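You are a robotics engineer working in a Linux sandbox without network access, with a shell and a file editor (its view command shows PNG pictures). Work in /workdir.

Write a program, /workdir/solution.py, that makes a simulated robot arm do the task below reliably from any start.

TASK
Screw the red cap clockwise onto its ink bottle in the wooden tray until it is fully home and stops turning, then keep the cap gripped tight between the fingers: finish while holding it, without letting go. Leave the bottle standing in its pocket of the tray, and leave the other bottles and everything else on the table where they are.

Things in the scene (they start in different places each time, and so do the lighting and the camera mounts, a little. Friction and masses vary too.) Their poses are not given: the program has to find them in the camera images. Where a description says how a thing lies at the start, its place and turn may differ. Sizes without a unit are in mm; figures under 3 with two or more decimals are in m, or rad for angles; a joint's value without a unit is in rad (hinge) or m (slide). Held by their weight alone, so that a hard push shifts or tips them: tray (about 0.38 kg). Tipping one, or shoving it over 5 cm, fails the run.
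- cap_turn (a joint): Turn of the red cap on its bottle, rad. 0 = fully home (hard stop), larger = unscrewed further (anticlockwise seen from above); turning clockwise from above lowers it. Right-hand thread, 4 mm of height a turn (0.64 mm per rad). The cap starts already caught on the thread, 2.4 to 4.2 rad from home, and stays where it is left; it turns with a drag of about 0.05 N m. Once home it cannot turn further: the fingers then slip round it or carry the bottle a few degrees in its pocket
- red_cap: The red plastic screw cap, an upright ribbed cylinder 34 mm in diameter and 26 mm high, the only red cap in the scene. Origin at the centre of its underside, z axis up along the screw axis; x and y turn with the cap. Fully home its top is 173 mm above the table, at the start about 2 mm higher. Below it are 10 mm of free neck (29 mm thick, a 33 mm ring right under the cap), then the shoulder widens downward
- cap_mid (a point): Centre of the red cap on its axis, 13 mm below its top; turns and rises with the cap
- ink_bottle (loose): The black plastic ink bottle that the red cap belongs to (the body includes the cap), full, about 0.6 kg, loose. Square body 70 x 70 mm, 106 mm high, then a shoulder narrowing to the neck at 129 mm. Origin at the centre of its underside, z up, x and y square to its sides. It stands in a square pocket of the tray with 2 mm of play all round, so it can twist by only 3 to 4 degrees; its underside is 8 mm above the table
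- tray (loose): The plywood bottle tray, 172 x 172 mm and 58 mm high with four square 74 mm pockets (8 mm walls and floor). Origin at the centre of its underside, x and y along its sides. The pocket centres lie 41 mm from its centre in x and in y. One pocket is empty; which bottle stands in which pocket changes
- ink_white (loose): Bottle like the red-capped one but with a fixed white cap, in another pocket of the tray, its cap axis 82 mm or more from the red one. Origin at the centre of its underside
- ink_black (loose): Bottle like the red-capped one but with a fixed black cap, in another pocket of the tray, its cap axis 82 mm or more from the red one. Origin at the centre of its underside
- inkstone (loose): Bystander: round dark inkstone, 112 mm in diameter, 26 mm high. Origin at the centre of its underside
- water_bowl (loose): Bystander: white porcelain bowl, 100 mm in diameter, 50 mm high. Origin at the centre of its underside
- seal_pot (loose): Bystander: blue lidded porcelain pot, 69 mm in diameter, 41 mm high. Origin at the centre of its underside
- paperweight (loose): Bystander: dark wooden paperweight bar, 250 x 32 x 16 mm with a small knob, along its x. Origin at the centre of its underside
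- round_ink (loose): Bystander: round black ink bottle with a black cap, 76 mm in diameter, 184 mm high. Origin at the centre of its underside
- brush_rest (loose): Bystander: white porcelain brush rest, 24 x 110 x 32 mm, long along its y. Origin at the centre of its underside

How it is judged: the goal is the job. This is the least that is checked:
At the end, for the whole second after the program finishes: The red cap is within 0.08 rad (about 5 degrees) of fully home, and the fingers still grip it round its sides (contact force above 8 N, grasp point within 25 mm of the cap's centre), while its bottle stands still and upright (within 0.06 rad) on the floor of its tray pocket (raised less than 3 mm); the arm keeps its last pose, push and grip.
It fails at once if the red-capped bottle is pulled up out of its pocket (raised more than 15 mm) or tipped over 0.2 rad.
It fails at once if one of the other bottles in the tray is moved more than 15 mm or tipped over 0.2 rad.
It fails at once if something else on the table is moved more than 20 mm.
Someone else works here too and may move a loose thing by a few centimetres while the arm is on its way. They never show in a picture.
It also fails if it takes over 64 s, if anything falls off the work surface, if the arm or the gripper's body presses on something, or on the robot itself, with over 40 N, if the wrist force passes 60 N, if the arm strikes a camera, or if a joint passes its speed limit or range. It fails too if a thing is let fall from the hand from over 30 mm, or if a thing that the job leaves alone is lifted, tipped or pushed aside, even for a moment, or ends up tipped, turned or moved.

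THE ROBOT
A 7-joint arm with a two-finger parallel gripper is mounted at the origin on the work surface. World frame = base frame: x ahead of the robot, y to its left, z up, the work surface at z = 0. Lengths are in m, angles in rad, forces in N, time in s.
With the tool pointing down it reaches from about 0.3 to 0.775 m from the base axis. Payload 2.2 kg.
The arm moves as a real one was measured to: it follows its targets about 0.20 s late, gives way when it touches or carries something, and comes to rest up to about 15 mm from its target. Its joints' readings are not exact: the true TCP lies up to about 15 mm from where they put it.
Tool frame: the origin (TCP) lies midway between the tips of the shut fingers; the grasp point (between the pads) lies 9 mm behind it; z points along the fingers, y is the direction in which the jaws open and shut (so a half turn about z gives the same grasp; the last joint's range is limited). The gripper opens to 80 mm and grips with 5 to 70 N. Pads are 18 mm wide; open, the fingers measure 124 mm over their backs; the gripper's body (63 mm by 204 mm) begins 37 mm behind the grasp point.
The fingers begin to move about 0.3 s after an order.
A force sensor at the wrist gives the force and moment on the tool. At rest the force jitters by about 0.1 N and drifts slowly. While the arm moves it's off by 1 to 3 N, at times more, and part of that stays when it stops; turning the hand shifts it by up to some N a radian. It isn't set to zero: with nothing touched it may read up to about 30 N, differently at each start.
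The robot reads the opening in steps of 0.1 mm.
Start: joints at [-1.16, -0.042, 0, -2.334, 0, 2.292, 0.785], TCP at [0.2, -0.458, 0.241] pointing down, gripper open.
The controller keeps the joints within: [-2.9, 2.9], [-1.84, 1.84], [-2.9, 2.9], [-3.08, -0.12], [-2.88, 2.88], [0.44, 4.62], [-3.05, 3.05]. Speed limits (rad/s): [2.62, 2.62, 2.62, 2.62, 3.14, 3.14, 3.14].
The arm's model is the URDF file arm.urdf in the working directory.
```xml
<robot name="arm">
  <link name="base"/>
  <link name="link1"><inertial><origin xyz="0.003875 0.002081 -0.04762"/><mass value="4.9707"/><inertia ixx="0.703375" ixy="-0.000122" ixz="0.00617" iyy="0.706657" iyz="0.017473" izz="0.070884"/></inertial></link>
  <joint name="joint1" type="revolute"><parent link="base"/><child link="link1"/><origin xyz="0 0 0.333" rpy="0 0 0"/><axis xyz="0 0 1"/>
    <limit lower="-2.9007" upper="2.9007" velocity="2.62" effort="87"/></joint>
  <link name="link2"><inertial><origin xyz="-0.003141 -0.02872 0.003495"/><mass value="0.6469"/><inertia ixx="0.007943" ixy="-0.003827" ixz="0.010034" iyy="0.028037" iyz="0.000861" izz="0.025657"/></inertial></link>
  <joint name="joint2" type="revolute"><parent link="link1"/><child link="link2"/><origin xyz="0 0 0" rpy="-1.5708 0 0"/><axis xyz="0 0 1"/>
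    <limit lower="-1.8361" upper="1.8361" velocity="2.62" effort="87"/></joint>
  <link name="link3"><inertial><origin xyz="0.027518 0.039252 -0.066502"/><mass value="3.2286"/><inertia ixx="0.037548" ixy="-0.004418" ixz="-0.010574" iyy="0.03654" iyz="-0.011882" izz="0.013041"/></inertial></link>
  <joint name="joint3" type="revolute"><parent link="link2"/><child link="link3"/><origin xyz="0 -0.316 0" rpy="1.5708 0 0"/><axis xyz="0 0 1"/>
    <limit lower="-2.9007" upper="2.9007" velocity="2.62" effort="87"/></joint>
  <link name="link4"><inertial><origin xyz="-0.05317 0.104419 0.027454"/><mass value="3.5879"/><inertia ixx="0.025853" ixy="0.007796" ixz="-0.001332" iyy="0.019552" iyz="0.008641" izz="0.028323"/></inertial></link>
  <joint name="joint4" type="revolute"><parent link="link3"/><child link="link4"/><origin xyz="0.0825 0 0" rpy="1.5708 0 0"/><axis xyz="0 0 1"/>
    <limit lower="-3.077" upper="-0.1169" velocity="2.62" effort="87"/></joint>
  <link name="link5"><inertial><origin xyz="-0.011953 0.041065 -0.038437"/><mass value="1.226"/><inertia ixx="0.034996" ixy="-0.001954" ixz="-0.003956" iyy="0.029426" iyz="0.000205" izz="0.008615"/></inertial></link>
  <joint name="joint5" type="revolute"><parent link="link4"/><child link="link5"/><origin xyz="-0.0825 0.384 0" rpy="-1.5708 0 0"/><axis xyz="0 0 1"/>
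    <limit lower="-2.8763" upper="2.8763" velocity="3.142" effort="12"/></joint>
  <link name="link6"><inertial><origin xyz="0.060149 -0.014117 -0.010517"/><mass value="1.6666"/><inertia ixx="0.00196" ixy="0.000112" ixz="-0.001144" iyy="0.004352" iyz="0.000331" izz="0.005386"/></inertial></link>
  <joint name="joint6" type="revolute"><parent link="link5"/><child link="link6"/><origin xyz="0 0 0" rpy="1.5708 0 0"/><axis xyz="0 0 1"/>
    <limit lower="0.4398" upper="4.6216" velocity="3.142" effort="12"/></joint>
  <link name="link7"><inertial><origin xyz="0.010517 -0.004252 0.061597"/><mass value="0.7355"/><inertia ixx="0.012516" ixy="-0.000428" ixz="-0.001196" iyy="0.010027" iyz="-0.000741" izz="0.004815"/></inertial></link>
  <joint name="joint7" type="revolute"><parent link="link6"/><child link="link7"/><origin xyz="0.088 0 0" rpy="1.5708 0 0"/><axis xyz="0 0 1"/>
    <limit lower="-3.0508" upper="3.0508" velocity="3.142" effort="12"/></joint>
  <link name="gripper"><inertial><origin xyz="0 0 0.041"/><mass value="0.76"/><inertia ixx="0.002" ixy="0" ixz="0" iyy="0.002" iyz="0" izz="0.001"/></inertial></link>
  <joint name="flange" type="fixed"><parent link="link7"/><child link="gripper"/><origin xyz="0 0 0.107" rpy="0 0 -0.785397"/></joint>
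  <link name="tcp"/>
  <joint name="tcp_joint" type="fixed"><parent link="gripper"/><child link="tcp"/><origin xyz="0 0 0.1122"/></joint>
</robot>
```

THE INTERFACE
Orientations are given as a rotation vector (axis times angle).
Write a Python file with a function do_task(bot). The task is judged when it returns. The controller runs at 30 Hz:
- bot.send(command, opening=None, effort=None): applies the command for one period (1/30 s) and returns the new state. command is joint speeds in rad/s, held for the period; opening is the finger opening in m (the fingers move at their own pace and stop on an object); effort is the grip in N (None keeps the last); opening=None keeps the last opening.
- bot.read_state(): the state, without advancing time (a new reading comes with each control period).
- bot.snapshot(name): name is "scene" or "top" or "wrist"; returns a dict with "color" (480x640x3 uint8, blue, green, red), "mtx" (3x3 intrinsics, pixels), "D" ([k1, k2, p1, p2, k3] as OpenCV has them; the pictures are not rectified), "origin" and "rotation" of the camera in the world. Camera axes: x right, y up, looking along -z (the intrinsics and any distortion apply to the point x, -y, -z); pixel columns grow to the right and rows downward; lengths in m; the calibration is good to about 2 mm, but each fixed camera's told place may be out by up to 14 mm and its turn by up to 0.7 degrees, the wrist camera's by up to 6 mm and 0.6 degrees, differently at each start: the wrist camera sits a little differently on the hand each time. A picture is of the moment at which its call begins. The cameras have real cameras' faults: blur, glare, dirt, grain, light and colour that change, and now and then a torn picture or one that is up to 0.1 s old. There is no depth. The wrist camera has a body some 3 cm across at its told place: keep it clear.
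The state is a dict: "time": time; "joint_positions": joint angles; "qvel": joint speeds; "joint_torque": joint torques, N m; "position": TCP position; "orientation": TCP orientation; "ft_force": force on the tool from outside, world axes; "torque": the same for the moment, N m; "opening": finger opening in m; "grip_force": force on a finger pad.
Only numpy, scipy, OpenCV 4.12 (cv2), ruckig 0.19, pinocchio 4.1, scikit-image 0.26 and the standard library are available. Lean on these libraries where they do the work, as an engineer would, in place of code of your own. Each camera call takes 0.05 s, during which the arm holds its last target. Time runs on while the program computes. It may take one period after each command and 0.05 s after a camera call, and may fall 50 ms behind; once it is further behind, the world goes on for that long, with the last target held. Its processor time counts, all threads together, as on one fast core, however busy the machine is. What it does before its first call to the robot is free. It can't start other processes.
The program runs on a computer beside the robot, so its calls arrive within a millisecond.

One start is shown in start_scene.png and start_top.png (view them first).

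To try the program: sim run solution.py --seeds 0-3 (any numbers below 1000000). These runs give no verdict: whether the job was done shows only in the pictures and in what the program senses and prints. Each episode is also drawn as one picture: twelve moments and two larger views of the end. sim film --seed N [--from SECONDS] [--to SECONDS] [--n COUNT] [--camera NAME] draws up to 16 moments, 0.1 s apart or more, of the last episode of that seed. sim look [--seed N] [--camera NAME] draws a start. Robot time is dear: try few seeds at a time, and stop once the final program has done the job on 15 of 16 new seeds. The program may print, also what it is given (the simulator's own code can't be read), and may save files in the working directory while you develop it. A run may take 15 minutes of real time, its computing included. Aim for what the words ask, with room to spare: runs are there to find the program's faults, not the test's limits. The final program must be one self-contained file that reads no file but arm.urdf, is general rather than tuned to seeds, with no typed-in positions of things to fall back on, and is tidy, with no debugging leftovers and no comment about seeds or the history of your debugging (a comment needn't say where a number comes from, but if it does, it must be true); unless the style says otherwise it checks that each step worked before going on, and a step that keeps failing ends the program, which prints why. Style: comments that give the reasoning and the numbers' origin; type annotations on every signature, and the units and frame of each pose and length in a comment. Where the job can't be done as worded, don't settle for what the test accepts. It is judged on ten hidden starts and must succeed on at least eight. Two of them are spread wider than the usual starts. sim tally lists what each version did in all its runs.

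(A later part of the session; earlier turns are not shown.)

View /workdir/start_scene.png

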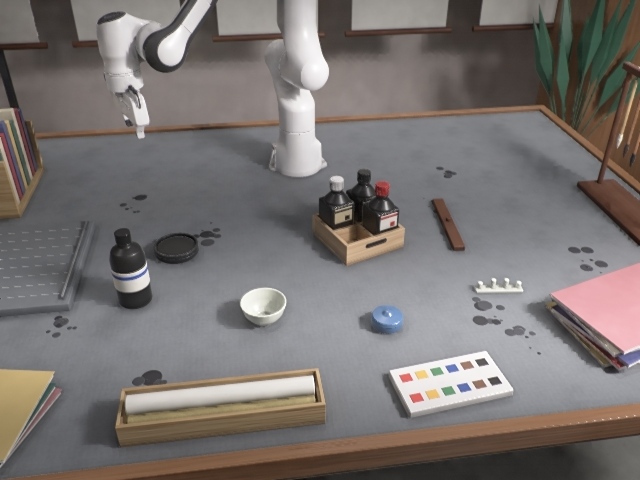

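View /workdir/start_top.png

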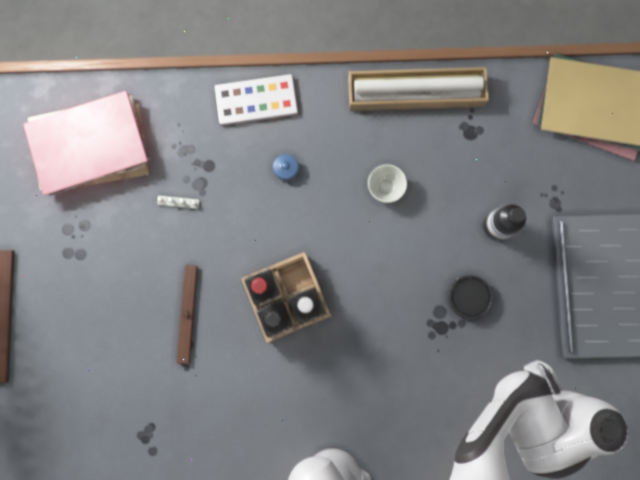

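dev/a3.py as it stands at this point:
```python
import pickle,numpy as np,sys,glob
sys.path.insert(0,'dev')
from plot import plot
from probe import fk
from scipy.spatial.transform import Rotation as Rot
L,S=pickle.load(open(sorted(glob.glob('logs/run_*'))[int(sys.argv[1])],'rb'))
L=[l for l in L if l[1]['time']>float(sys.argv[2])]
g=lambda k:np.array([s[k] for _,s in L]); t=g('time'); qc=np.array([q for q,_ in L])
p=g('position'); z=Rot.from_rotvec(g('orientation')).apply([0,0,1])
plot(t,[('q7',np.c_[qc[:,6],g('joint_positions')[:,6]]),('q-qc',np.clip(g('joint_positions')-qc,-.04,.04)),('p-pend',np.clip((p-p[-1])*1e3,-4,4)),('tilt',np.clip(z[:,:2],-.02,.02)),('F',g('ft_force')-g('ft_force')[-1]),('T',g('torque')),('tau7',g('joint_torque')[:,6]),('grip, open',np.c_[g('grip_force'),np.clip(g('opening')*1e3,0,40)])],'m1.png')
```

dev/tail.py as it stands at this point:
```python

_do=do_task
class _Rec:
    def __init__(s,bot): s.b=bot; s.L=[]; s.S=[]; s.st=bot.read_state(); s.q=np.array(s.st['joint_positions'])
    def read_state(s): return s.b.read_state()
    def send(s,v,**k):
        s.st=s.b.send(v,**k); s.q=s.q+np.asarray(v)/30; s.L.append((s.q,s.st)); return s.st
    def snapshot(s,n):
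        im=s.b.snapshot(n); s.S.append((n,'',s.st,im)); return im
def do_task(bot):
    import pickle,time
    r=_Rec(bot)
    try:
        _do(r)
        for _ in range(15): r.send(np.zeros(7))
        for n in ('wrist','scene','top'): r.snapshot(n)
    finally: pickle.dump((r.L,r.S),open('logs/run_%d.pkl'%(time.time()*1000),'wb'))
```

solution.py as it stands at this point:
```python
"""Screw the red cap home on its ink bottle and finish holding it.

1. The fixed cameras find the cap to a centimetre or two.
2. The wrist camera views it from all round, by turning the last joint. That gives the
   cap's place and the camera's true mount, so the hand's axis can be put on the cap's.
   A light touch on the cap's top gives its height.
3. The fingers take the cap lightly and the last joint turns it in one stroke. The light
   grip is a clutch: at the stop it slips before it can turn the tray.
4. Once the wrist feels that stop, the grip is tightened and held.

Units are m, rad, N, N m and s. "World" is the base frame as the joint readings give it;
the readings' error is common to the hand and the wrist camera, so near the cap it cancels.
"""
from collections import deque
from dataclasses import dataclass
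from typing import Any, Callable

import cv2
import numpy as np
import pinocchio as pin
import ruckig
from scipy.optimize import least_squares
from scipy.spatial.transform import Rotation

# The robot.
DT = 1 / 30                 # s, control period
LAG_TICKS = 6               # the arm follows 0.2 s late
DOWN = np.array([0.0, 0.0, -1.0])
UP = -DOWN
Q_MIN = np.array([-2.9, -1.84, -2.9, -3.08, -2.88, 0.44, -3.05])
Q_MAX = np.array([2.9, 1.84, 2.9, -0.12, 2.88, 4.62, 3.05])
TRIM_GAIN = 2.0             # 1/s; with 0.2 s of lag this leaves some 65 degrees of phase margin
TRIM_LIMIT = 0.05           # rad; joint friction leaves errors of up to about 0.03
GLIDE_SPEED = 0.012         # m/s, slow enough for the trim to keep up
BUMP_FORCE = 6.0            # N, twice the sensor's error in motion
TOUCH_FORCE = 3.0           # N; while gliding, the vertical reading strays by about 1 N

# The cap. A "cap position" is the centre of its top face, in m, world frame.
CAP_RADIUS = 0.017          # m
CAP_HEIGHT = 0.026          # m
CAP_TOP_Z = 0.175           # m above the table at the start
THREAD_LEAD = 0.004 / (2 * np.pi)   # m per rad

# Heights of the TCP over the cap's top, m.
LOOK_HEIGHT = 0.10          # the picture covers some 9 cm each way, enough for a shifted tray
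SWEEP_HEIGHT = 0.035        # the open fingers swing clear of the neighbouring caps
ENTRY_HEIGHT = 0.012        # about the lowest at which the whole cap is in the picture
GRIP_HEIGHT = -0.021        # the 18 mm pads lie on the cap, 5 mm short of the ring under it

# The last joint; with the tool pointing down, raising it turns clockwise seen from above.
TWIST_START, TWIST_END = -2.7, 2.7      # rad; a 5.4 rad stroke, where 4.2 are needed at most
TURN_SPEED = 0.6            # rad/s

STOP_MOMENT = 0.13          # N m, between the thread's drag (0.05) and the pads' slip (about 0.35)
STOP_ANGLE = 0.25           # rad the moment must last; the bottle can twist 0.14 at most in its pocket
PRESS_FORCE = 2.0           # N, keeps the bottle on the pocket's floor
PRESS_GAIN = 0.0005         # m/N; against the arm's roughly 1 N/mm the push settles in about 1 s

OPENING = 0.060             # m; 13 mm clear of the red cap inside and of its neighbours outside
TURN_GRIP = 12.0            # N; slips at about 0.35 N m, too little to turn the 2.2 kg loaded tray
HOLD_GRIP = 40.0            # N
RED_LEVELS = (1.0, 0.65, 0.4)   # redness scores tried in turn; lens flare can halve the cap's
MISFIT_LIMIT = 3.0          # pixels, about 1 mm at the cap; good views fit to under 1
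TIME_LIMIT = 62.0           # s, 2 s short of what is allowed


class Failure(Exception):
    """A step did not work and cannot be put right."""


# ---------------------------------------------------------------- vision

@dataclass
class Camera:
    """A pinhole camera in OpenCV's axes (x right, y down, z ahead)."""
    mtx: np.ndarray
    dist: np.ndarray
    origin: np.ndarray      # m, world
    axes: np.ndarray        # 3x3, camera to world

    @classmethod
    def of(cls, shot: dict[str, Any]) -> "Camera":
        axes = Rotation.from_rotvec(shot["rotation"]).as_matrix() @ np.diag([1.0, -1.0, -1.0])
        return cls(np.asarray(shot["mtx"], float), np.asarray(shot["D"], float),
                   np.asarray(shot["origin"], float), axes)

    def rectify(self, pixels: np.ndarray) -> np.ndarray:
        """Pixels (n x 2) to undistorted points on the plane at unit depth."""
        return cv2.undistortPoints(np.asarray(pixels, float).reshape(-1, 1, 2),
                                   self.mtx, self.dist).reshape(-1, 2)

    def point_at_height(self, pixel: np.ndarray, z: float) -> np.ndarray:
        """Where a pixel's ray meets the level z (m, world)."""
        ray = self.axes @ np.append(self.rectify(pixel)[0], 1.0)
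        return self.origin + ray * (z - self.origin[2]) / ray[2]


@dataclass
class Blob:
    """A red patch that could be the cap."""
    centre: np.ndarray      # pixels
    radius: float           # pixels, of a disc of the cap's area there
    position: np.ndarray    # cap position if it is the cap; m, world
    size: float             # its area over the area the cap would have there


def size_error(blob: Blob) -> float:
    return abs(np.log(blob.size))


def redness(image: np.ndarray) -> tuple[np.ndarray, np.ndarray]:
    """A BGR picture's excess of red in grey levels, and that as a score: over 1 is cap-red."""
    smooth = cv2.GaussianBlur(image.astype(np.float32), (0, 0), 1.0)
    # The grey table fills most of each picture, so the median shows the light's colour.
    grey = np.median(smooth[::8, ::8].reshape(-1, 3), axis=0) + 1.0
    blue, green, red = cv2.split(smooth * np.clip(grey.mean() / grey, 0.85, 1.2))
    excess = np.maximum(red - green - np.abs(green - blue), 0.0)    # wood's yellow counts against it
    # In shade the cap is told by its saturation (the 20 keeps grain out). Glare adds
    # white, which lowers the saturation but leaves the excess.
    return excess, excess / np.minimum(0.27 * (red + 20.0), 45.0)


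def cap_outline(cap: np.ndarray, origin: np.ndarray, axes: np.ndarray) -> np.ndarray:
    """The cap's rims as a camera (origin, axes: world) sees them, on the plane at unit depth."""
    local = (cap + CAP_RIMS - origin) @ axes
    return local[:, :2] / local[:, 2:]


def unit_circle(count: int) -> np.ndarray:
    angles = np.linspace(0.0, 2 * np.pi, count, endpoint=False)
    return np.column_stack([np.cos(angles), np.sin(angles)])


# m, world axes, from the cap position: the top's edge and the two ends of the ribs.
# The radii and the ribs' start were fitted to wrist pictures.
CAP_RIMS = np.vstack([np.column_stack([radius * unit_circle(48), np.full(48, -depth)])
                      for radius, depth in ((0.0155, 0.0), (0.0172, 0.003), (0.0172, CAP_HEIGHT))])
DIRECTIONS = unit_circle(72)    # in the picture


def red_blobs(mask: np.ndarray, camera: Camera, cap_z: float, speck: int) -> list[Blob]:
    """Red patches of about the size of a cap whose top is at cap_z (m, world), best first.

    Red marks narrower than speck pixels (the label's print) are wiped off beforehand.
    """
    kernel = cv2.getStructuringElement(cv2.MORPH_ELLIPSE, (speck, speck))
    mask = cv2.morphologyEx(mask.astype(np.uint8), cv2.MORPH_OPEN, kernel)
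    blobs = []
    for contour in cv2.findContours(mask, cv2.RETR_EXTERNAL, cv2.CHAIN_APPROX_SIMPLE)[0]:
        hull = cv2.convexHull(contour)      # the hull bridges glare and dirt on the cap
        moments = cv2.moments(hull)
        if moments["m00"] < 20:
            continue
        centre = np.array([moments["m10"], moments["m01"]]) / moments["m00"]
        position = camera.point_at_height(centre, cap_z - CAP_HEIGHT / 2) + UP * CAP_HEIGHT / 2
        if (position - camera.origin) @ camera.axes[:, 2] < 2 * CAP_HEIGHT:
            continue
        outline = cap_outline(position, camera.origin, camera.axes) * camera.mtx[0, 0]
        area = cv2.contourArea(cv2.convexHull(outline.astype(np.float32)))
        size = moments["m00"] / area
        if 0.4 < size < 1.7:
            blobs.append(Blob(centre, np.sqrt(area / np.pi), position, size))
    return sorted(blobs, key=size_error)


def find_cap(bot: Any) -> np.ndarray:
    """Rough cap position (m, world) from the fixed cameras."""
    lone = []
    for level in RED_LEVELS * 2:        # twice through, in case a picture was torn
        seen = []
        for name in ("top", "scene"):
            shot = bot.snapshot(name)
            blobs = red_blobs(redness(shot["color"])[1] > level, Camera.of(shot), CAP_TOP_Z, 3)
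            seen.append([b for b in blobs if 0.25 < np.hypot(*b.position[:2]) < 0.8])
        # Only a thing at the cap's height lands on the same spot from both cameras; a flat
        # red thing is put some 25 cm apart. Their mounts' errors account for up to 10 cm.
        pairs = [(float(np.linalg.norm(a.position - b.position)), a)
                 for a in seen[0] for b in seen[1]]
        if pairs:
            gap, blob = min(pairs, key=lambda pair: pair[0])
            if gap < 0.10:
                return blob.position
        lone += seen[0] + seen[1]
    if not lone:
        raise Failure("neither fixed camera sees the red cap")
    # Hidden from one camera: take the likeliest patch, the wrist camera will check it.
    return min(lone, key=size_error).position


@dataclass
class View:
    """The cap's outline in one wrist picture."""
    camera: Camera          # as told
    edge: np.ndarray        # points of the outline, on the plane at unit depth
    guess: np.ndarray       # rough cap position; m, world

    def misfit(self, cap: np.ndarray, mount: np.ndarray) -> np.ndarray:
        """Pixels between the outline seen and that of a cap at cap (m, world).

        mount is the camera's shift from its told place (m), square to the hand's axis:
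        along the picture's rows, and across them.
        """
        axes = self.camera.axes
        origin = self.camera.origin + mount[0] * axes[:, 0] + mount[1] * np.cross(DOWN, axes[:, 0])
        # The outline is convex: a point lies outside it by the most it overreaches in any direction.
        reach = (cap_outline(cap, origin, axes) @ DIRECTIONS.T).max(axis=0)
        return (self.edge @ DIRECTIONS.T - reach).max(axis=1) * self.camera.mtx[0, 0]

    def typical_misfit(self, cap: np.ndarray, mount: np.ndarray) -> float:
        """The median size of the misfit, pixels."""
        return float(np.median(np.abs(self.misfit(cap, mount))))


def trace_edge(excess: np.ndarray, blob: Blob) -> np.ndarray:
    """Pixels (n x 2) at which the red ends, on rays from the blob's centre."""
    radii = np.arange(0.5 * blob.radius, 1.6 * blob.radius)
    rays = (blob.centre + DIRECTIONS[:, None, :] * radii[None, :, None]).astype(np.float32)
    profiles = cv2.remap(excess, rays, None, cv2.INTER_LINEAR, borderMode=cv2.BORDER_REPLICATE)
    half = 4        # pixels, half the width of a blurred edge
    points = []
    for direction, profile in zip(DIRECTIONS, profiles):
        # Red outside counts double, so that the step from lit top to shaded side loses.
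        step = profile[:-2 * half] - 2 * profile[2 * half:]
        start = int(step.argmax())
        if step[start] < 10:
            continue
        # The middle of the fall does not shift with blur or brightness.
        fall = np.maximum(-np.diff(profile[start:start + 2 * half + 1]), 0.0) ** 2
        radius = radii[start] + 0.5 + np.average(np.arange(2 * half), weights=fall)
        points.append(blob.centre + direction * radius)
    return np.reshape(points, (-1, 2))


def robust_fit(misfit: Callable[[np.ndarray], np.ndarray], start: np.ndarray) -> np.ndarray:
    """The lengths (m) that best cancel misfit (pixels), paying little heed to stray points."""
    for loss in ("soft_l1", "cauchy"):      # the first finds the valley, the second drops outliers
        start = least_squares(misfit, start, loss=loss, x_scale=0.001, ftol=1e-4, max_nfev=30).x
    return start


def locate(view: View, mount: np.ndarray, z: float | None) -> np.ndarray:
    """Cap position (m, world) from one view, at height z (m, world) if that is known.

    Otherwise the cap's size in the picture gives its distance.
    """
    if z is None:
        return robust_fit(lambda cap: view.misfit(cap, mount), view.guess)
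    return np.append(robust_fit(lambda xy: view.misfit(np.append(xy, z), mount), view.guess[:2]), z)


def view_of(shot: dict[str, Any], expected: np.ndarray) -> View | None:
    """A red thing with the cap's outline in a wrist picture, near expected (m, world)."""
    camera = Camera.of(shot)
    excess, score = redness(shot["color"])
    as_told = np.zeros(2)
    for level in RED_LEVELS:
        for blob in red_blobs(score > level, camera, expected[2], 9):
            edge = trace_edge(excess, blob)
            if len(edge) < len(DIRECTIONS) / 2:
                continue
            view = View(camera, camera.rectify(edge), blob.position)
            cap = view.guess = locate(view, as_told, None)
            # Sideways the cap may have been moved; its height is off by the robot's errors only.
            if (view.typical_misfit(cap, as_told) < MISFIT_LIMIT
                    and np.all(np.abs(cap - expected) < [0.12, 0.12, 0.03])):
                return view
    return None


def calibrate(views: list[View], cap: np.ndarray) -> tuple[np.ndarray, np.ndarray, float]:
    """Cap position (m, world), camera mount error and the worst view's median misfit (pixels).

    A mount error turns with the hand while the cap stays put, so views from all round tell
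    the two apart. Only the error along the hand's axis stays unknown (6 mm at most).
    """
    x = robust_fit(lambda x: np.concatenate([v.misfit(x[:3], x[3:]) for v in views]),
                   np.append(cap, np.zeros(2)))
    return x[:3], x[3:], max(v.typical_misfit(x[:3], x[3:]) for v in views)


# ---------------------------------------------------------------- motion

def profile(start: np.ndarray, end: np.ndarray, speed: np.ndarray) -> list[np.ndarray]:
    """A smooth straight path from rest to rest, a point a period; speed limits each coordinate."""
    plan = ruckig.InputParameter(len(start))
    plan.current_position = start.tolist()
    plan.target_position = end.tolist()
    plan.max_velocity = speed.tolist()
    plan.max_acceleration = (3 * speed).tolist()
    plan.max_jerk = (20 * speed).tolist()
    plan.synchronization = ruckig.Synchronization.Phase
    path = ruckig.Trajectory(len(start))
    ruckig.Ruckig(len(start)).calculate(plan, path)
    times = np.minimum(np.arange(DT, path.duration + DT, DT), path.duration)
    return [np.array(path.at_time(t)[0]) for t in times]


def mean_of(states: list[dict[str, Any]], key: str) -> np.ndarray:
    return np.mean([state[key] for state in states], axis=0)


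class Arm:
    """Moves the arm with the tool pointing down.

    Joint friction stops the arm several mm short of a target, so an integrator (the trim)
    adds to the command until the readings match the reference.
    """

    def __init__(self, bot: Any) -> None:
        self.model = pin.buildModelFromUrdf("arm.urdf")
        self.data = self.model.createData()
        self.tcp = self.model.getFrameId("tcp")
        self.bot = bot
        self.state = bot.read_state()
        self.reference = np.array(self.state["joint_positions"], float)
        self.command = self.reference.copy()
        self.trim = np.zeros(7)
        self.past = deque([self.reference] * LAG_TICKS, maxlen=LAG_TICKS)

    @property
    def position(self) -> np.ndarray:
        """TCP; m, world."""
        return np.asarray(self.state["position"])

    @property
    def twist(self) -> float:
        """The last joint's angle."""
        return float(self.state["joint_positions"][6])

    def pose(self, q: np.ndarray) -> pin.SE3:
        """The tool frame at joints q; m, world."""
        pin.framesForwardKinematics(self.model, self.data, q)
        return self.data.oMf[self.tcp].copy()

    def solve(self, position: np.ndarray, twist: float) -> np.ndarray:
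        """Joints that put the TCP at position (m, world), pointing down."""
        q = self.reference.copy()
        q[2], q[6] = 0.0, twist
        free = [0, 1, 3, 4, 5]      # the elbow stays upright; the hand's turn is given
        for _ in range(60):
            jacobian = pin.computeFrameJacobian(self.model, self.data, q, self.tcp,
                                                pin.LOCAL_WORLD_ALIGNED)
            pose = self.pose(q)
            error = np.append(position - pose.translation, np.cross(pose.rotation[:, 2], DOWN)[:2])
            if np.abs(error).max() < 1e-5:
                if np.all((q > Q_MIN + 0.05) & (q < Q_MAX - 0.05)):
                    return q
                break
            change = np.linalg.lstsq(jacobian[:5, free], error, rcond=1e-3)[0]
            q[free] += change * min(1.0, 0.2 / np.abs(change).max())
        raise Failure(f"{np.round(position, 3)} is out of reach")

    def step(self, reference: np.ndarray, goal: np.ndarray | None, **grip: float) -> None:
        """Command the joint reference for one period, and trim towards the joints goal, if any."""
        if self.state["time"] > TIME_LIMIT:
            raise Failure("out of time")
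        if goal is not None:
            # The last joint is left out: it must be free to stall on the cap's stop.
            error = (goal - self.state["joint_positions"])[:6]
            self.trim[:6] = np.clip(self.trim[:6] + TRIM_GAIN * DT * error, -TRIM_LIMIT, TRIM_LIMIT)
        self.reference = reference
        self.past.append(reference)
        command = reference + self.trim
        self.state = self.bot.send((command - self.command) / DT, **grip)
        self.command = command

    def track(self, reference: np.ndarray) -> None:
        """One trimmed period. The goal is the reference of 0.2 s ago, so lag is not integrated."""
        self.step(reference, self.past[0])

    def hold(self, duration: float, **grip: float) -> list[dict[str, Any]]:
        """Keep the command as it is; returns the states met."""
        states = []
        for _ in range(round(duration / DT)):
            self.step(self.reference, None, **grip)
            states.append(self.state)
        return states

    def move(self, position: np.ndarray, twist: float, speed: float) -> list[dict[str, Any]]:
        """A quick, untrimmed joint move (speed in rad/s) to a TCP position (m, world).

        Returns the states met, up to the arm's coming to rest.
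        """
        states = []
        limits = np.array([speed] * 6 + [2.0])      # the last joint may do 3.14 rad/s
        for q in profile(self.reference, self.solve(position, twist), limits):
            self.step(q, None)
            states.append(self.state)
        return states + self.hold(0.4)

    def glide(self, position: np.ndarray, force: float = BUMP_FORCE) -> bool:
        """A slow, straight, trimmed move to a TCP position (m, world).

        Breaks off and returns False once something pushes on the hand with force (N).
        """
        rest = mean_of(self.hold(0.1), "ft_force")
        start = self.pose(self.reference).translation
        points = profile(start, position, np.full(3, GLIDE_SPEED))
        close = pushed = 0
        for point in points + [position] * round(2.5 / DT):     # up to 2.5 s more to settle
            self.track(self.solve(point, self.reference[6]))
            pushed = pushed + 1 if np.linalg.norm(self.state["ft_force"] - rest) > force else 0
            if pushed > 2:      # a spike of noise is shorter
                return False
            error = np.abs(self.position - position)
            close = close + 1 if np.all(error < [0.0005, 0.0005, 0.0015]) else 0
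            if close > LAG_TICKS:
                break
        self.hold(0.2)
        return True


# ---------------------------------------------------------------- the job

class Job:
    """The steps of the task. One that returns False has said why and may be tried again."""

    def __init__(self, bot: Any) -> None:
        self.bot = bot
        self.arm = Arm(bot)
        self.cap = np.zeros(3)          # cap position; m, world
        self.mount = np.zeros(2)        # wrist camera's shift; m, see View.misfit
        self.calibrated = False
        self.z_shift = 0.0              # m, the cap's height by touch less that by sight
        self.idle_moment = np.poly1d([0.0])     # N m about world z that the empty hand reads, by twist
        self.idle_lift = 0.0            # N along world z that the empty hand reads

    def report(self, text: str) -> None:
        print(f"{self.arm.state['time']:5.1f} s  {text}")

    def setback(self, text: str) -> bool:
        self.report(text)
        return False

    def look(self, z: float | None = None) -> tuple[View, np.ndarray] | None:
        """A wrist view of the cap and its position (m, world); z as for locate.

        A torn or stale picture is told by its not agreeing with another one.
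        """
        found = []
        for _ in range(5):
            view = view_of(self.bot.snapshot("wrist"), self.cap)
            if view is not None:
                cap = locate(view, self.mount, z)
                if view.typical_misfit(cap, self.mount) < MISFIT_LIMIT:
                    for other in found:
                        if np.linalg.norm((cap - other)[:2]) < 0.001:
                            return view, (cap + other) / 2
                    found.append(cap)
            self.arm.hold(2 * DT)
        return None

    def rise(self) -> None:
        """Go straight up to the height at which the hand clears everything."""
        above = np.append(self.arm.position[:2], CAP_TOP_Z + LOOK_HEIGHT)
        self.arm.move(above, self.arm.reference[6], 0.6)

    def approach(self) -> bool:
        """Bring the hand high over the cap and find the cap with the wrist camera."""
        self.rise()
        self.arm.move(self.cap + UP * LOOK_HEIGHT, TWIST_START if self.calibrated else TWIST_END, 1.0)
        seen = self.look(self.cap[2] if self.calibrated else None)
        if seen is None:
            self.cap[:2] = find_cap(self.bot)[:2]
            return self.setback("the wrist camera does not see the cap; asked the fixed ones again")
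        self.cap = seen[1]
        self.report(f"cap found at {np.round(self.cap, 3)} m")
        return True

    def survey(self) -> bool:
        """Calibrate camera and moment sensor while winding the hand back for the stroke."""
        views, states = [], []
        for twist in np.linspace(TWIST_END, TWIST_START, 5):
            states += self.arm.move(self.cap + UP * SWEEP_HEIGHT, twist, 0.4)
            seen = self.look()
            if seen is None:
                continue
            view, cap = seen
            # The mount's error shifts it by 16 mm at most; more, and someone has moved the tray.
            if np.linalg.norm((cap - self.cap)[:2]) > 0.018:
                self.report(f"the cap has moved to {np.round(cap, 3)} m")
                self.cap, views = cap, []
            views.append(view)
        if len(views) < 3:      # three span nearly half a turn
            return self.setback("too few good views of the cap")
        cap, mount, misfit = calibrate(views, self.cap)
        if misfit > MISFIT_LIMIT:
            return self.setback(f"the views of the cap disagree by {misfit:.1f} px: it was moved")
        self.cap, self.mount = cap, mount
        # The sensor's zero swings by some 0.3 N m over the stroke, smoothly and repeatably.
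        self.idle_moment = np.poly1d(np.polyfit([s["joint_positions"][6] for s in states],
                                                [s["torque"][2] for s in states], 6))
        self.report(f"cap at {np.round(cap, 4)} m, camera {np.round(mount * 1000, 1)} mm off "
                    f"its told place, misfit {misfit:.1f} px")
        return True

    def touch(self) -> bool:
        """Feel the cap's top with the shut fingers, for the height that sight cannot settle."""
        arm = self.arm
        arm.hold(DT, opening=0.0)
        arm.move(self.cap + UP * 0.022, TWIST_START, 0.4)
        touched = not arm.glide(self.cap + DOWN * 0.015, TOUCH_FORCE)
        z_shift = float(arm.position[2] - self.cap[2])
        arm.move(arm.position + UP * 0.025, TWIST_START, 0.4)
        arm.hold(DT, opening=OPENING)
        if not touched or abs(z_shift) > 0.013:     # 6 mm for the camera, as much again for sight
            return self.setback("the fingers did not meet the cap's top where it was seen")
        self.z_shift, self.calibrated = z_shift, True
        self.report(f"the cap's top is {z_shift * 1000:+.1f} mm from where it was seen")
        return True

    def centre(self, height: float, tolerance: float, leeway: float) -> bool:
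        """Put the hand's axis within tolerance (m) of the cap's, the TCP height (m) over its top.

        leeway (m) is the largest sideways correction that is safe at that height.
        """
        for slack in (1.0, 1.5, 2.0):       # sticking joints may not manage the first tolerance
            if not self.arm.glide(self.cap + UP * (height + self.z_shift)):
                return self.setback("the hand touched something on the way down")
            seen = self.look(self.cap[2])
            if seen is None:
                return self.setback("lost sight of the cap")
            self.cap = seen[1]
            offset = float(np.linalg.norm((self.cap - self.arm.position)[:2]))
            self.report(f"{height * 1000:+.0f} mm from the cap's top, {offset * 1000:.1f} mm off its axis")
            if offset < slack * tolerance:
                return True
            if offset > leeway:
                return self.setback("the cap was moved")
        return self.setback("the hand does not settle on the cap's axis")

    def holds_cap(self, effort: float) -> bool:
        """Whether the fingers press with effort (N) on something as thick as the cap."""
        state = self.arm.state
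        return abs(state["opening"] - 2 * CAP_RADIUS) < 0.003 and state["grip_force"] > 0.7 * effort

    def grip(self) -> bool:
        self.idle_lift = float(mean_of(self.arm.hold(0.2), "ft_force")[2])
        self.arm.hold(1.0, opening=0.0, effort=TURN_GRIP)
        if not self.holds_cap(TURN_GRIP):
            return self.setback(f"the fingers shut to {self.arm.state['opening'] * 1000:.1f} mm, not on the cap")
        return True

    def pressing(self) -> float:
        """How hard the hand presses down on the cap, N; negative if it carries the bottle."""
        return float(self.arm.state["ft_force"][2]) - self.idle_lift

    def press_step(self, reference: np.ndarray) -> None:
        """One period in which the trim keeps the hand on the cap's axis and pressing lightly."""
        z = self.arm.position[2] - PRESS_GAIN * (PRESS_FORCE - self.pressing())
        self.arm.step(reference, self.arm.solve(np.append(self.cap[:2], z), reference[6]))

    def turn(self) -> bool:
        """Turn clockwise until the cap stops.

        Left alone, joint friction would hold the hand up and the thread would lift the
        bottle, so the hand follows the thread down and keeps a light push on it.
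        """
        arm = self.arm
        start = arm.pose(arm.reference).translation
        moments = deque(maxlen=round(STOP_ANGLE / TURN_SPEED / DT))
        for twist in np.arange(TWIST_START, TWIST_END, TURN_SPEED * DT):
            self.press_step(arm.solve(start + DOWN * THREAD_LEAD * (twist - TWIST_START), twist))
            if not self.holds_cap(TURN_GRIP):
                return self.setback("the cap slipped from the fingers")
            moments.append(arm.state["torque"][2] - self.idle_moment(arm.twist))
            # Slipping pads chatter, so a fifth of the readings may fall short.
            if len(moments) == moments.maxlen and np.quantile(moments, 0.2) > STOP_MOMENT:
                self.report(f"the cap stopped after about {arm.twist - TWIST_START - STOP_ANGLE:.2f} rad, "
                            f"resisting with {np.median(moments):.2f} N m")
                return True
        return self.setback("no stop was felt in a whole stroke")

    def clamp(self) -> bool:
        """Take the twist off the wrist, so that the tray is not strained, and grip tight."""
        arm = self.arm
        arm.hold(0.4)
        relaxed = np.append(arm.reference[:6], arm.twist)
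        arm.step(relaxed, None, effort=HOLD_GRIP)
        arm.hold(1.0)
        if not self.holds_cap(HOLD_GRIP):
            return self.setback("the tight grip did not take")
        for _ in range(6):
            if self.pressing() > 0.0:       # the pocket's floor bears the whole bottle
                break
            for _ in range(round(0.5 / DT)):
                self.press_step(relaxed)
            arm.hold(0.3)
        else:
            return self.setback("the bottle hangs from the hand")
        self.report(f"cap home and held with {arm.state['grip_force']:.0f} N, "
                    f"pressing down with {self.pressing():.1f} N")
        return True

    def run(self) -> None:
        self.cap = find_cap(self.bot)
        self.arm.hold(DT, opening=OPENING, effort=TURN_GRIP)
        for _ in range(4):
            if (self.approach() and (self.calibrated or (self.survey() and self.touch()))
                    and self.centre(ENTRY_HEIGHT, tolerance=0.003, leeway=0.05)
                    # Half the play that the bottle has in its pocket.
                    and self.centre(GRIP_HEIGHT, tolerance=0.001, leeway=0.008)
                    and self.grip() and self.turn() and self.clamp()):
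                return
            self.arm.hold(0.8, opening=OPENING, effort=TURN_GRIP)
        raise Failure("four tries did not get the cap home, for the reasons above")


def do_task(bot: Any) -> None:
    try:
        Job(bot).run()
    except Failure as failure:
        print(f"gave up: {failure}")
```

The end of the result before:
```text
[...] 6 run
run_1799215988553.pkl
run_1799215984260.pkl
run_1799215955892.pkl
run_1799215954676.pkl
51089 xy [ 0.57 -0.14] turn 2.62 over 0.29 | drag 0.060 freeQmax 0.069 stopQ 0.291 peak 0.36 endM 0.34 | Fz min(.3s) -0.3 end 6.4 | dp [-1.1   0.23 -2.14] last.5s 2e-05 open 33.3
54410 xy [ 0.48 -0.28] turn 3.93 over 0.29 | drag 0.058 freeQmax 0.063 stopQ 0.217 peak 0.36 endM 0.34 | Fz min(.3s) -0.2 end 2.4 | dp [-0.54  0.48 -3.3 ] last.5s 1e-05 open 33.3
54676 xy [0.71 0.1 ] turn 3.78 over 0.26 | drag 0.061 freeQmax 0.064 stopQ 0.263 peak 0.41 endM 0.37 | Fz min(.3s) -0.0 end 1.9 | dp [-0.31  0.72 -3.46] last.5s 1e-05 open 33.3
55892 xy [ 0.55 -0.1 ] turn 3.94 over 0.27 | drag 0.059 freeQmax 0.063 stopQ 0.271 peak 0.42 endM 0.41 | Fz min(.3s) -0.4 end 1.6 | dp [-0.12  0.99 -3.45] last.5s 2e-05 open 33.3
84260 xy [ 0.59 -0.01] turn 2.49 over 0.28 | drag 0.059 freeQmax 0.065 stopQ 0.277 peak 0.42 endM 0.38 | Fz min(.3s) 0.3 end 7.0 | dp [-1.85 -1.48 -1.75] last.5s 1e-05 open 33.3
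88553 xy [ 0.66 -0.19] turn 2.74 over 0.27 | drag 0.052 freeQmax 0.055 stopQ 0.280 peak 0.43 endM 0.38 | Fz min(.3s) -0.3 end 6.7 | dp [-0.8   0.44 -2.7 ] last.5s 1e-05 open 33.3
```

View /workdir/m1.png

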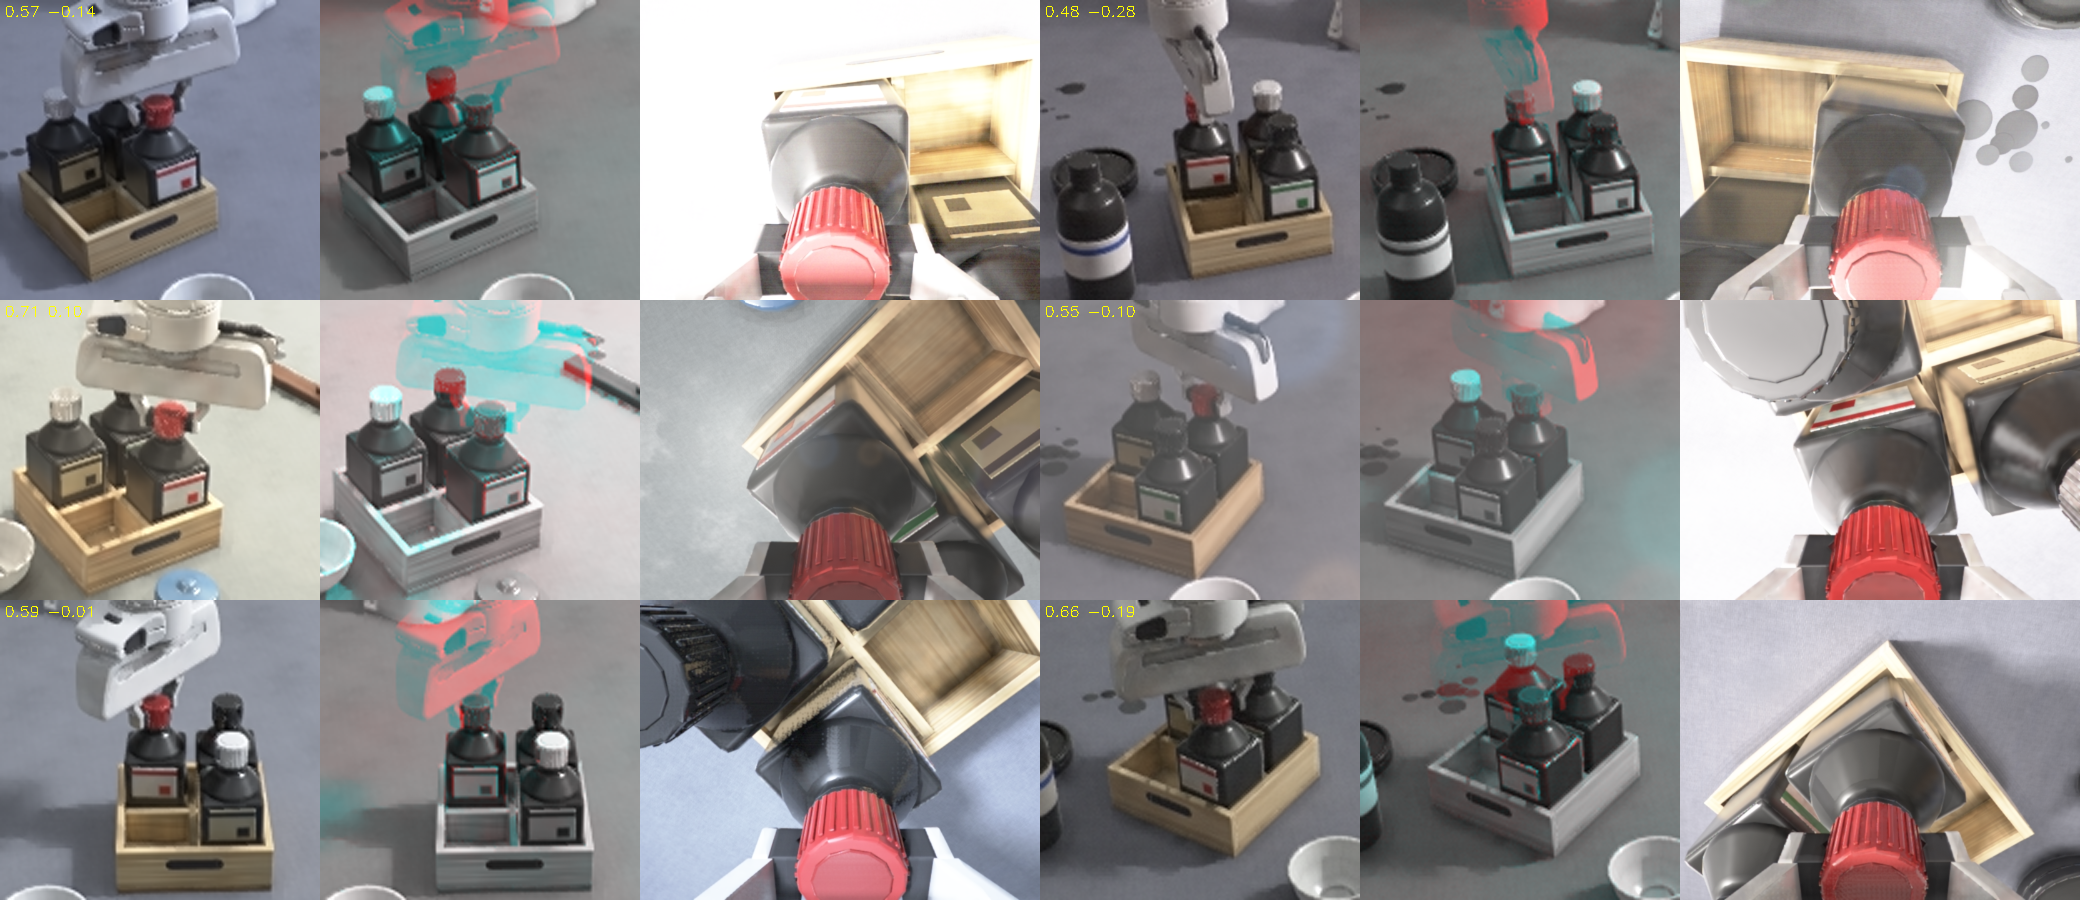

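```bash
cd /workdir; python3 - <<'E'
s=open('solution.py').read()
a="        self.arm.move(self.cap + UP * LOOK_HEIGHT, TWIST_START if self.calibrated else TWIST_END, 1.0)\n"
assert a in s
s=s.replace(a,'''        above = self.cap + UP * LOOK_HEIGHT
        above[:2] *= min(1.0, LOOK_REACH / np.hypot(*above[:2]))
        self.arm.move(above, TWIST_START if self.calibrated else TWIST_END, 1.0)
''')
s=s.replace("\n# The last joint; with","LOOK_REACH = 0.75           # m from the base axis; that high up the arm is stretched out at 0.78\n\n# The last joint; with")
open('solution.py','w').write(s)
from solution import *
class B:
    def read_state(s): return {'joint_positions':[-1.16,-.042,0,-2.334,0,2.292,.785]}
for z in (.29,.225,.15):
    ok=[]
    for r in np.arange(.24,.82,.01):
        try:
            for a in (-.8,0,.9): Arm(B()).solve(np.array([r*np.cos(a),r*np.sin(a),z]),2.7)
            ok.append(round(float(r),2))
        except Failure: pass
    print(z,ok[0],ok[-1],len(ok))
for r,a in ((.3,.8),(.75,.5),(.75,-.5)):
    A=Arm(B()); q0=A.solve(np.array([.2,-.458,.275]),.785); print(min(A.pose(q).translation[2] for q in profile(q0,A.solve(np.array([r*np.cos(a),r*np.sin(a),.275]),2.7),np.ones(7))))
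E
i=0; for cfg in "2.0 0.025 -0.025 11" "7.0 -0.03 0.02 12" "12.5 0.0 0.035 13"; do set -- $cfg; cat solution.py dev/tail.py | sed "s/im=s.b.snapshot(n);/im=s.b.snapshot(n); im['origin']=im['origin']+np.array([$2,$3,0])*(s.st['time']<$1);/" > dev/shift$4.py; sim run dev/shift$4.py --seeds $4; done; python3 dev/ev.py 3; cp m1.png m2.png; python3 dev/a3.py -5 22
```

View /workdir/m2.png

View /workdir/m1.png

```text
0.29 0.24 0.78 55
0.225 0.28 0.79 52
0.15 0.3 0.8 51
0.2750000003086702
0.2749989336138623
0.27499999920969653
seed 11: ran (36.98 s)
  peaks (forces smoothed over 0.04 s; joint_speed as a share of its limit): {'wrist_N': 3.59, 'joint_speed': 0.64}
  printed:
      3.1 s  cap found at [ 0.514 -0.092  0.183] m
     11.6 s  cap at [ 0.5147 -0.0968  0.1803] m, camera [-3.5 -6. ] mm off its told place, misfit 0.6 px
     16.0 s  the cap's top is +0.9 mm from where it was seen
     19.3 s  +12 mm from the cap's top, 1.2 mm off its axis
     25.1 s  -21 mm from the cap's top, 0.7 mm off its axis
     33.6 s  the cap stopped after about 3.90 rad, resisting with 0.31 N m
     35.0 s  cap home and held with 40 N, pressing down with 1.8 N
seed 11 drawn, picture: /workdir/pics/film_14_11.png
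1 run
seed 12: ran (38.65 s)
  peaks (forces smoothed over 0.04 s; joint_speed as a share of its limit): {'wrist_N': 4.14, 'joint_speed': 0.62}
  printed:
      3.8 s  cap found at [0.471 0.216 0.186] m
      8.7 s  the cap has moved to [0.502 0.199 0.186] m
     12.2 s  cap at [0.5003 0.1974 0.1861] m, camera [-1.2  1.6] mm off its told place, misfit 0.5 px
     17.2 s  the cap's top is -4.7 mm from where it was seen
     20.5 s  +12 mm from the cap's top, 1.2 mm off its axis
     24.2 s  -21 mm from the cap's top, 1.1 mm off its axis
     26.5 s  -21 mm from the cap's top, 0.5 mm off its axis
     35.3 s  the cap stopped after about 4.10 rad, resisting with 0.25 N m
     36.7 s  cap home and held with 40 N, pressing down with 2.1 N
seed 12 drawn, picture: /workdir/pics/film_15_12.png
1 run
seed 13: ran (57.65 s)
  peaks (forces smoothed over 0.04 s; joint_speed as a share of its limit): {'wrist_N': 4.14, 'joint_speed': 0.64}
  printed:
      3.8 s  cap found at [0.643 0.287 0.188] m
     12.2 s  cap at [0.6474 0.2882 0.187 ] m, camera [-4.8 -0.2] mm off its told place, misfit 0.8 px
     18.1 s  the fingers did not meet the cap's top where it was seen
     23.9 s  cap found at [0.648 0.252 0.188] m
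     32.3 s  cap at [0.6473 0.2529 0.1864] m, camera [-4.8 -0.4] mm off its told place, misfit 0.8 px
     37.2 s  the cap's top is -3.7 mm from where it was seen
     40.9 s  +12 mm from the cap's top, 0.2 mm off its axis
     44.6 s  -21 mm from the cap's top, 1.0 mm off its axis
     45.9 s  -21 mm from the cap's top, 0.1 mm off its axis
     54.3 s  the cap stopped after about 3.88 rad, resisting with 0.22 N m
     55.7 s  cap home and held with 40 N, pressing down with 1.7 N
seed 13 drawn, picture: /workdir/pics/film_16_13.png
1 run
49655 xy [ 0.51 -0.1 ] turn 3.97 over 0.29 | drag 0.056 freeQmax 0.060 stopQ 0.253 peak 0.41 endM 0.34 | Fz min(.3s) -1.0 end 1.9 | dp [-0.81  1.06 -3.24] last.5s 3e-05 open 33.3
86829 xy [0.5 0.2] turn 4.16 over 0.29 | drag 0.063 freeQmax 0.097 stopQ 0.266 peak 0.42 endM 0.36 | Fz min(.3s) -0.6 end 2.0 | dp [-1.28 -0.21 -2.79] last.5s 1e-05 open 33.3
42591 xy [0.65 0.25] turn 3.95 over 0.29 | drag 0.046 freeQmax 0.063 stopQ 0.221 peak 0.41 endM 0.37 | Fz min(.3s) 0.2 end 1.6 | dp [-1.09 -0.35 -3.21] last.5s 3e-05 open 33.3
```

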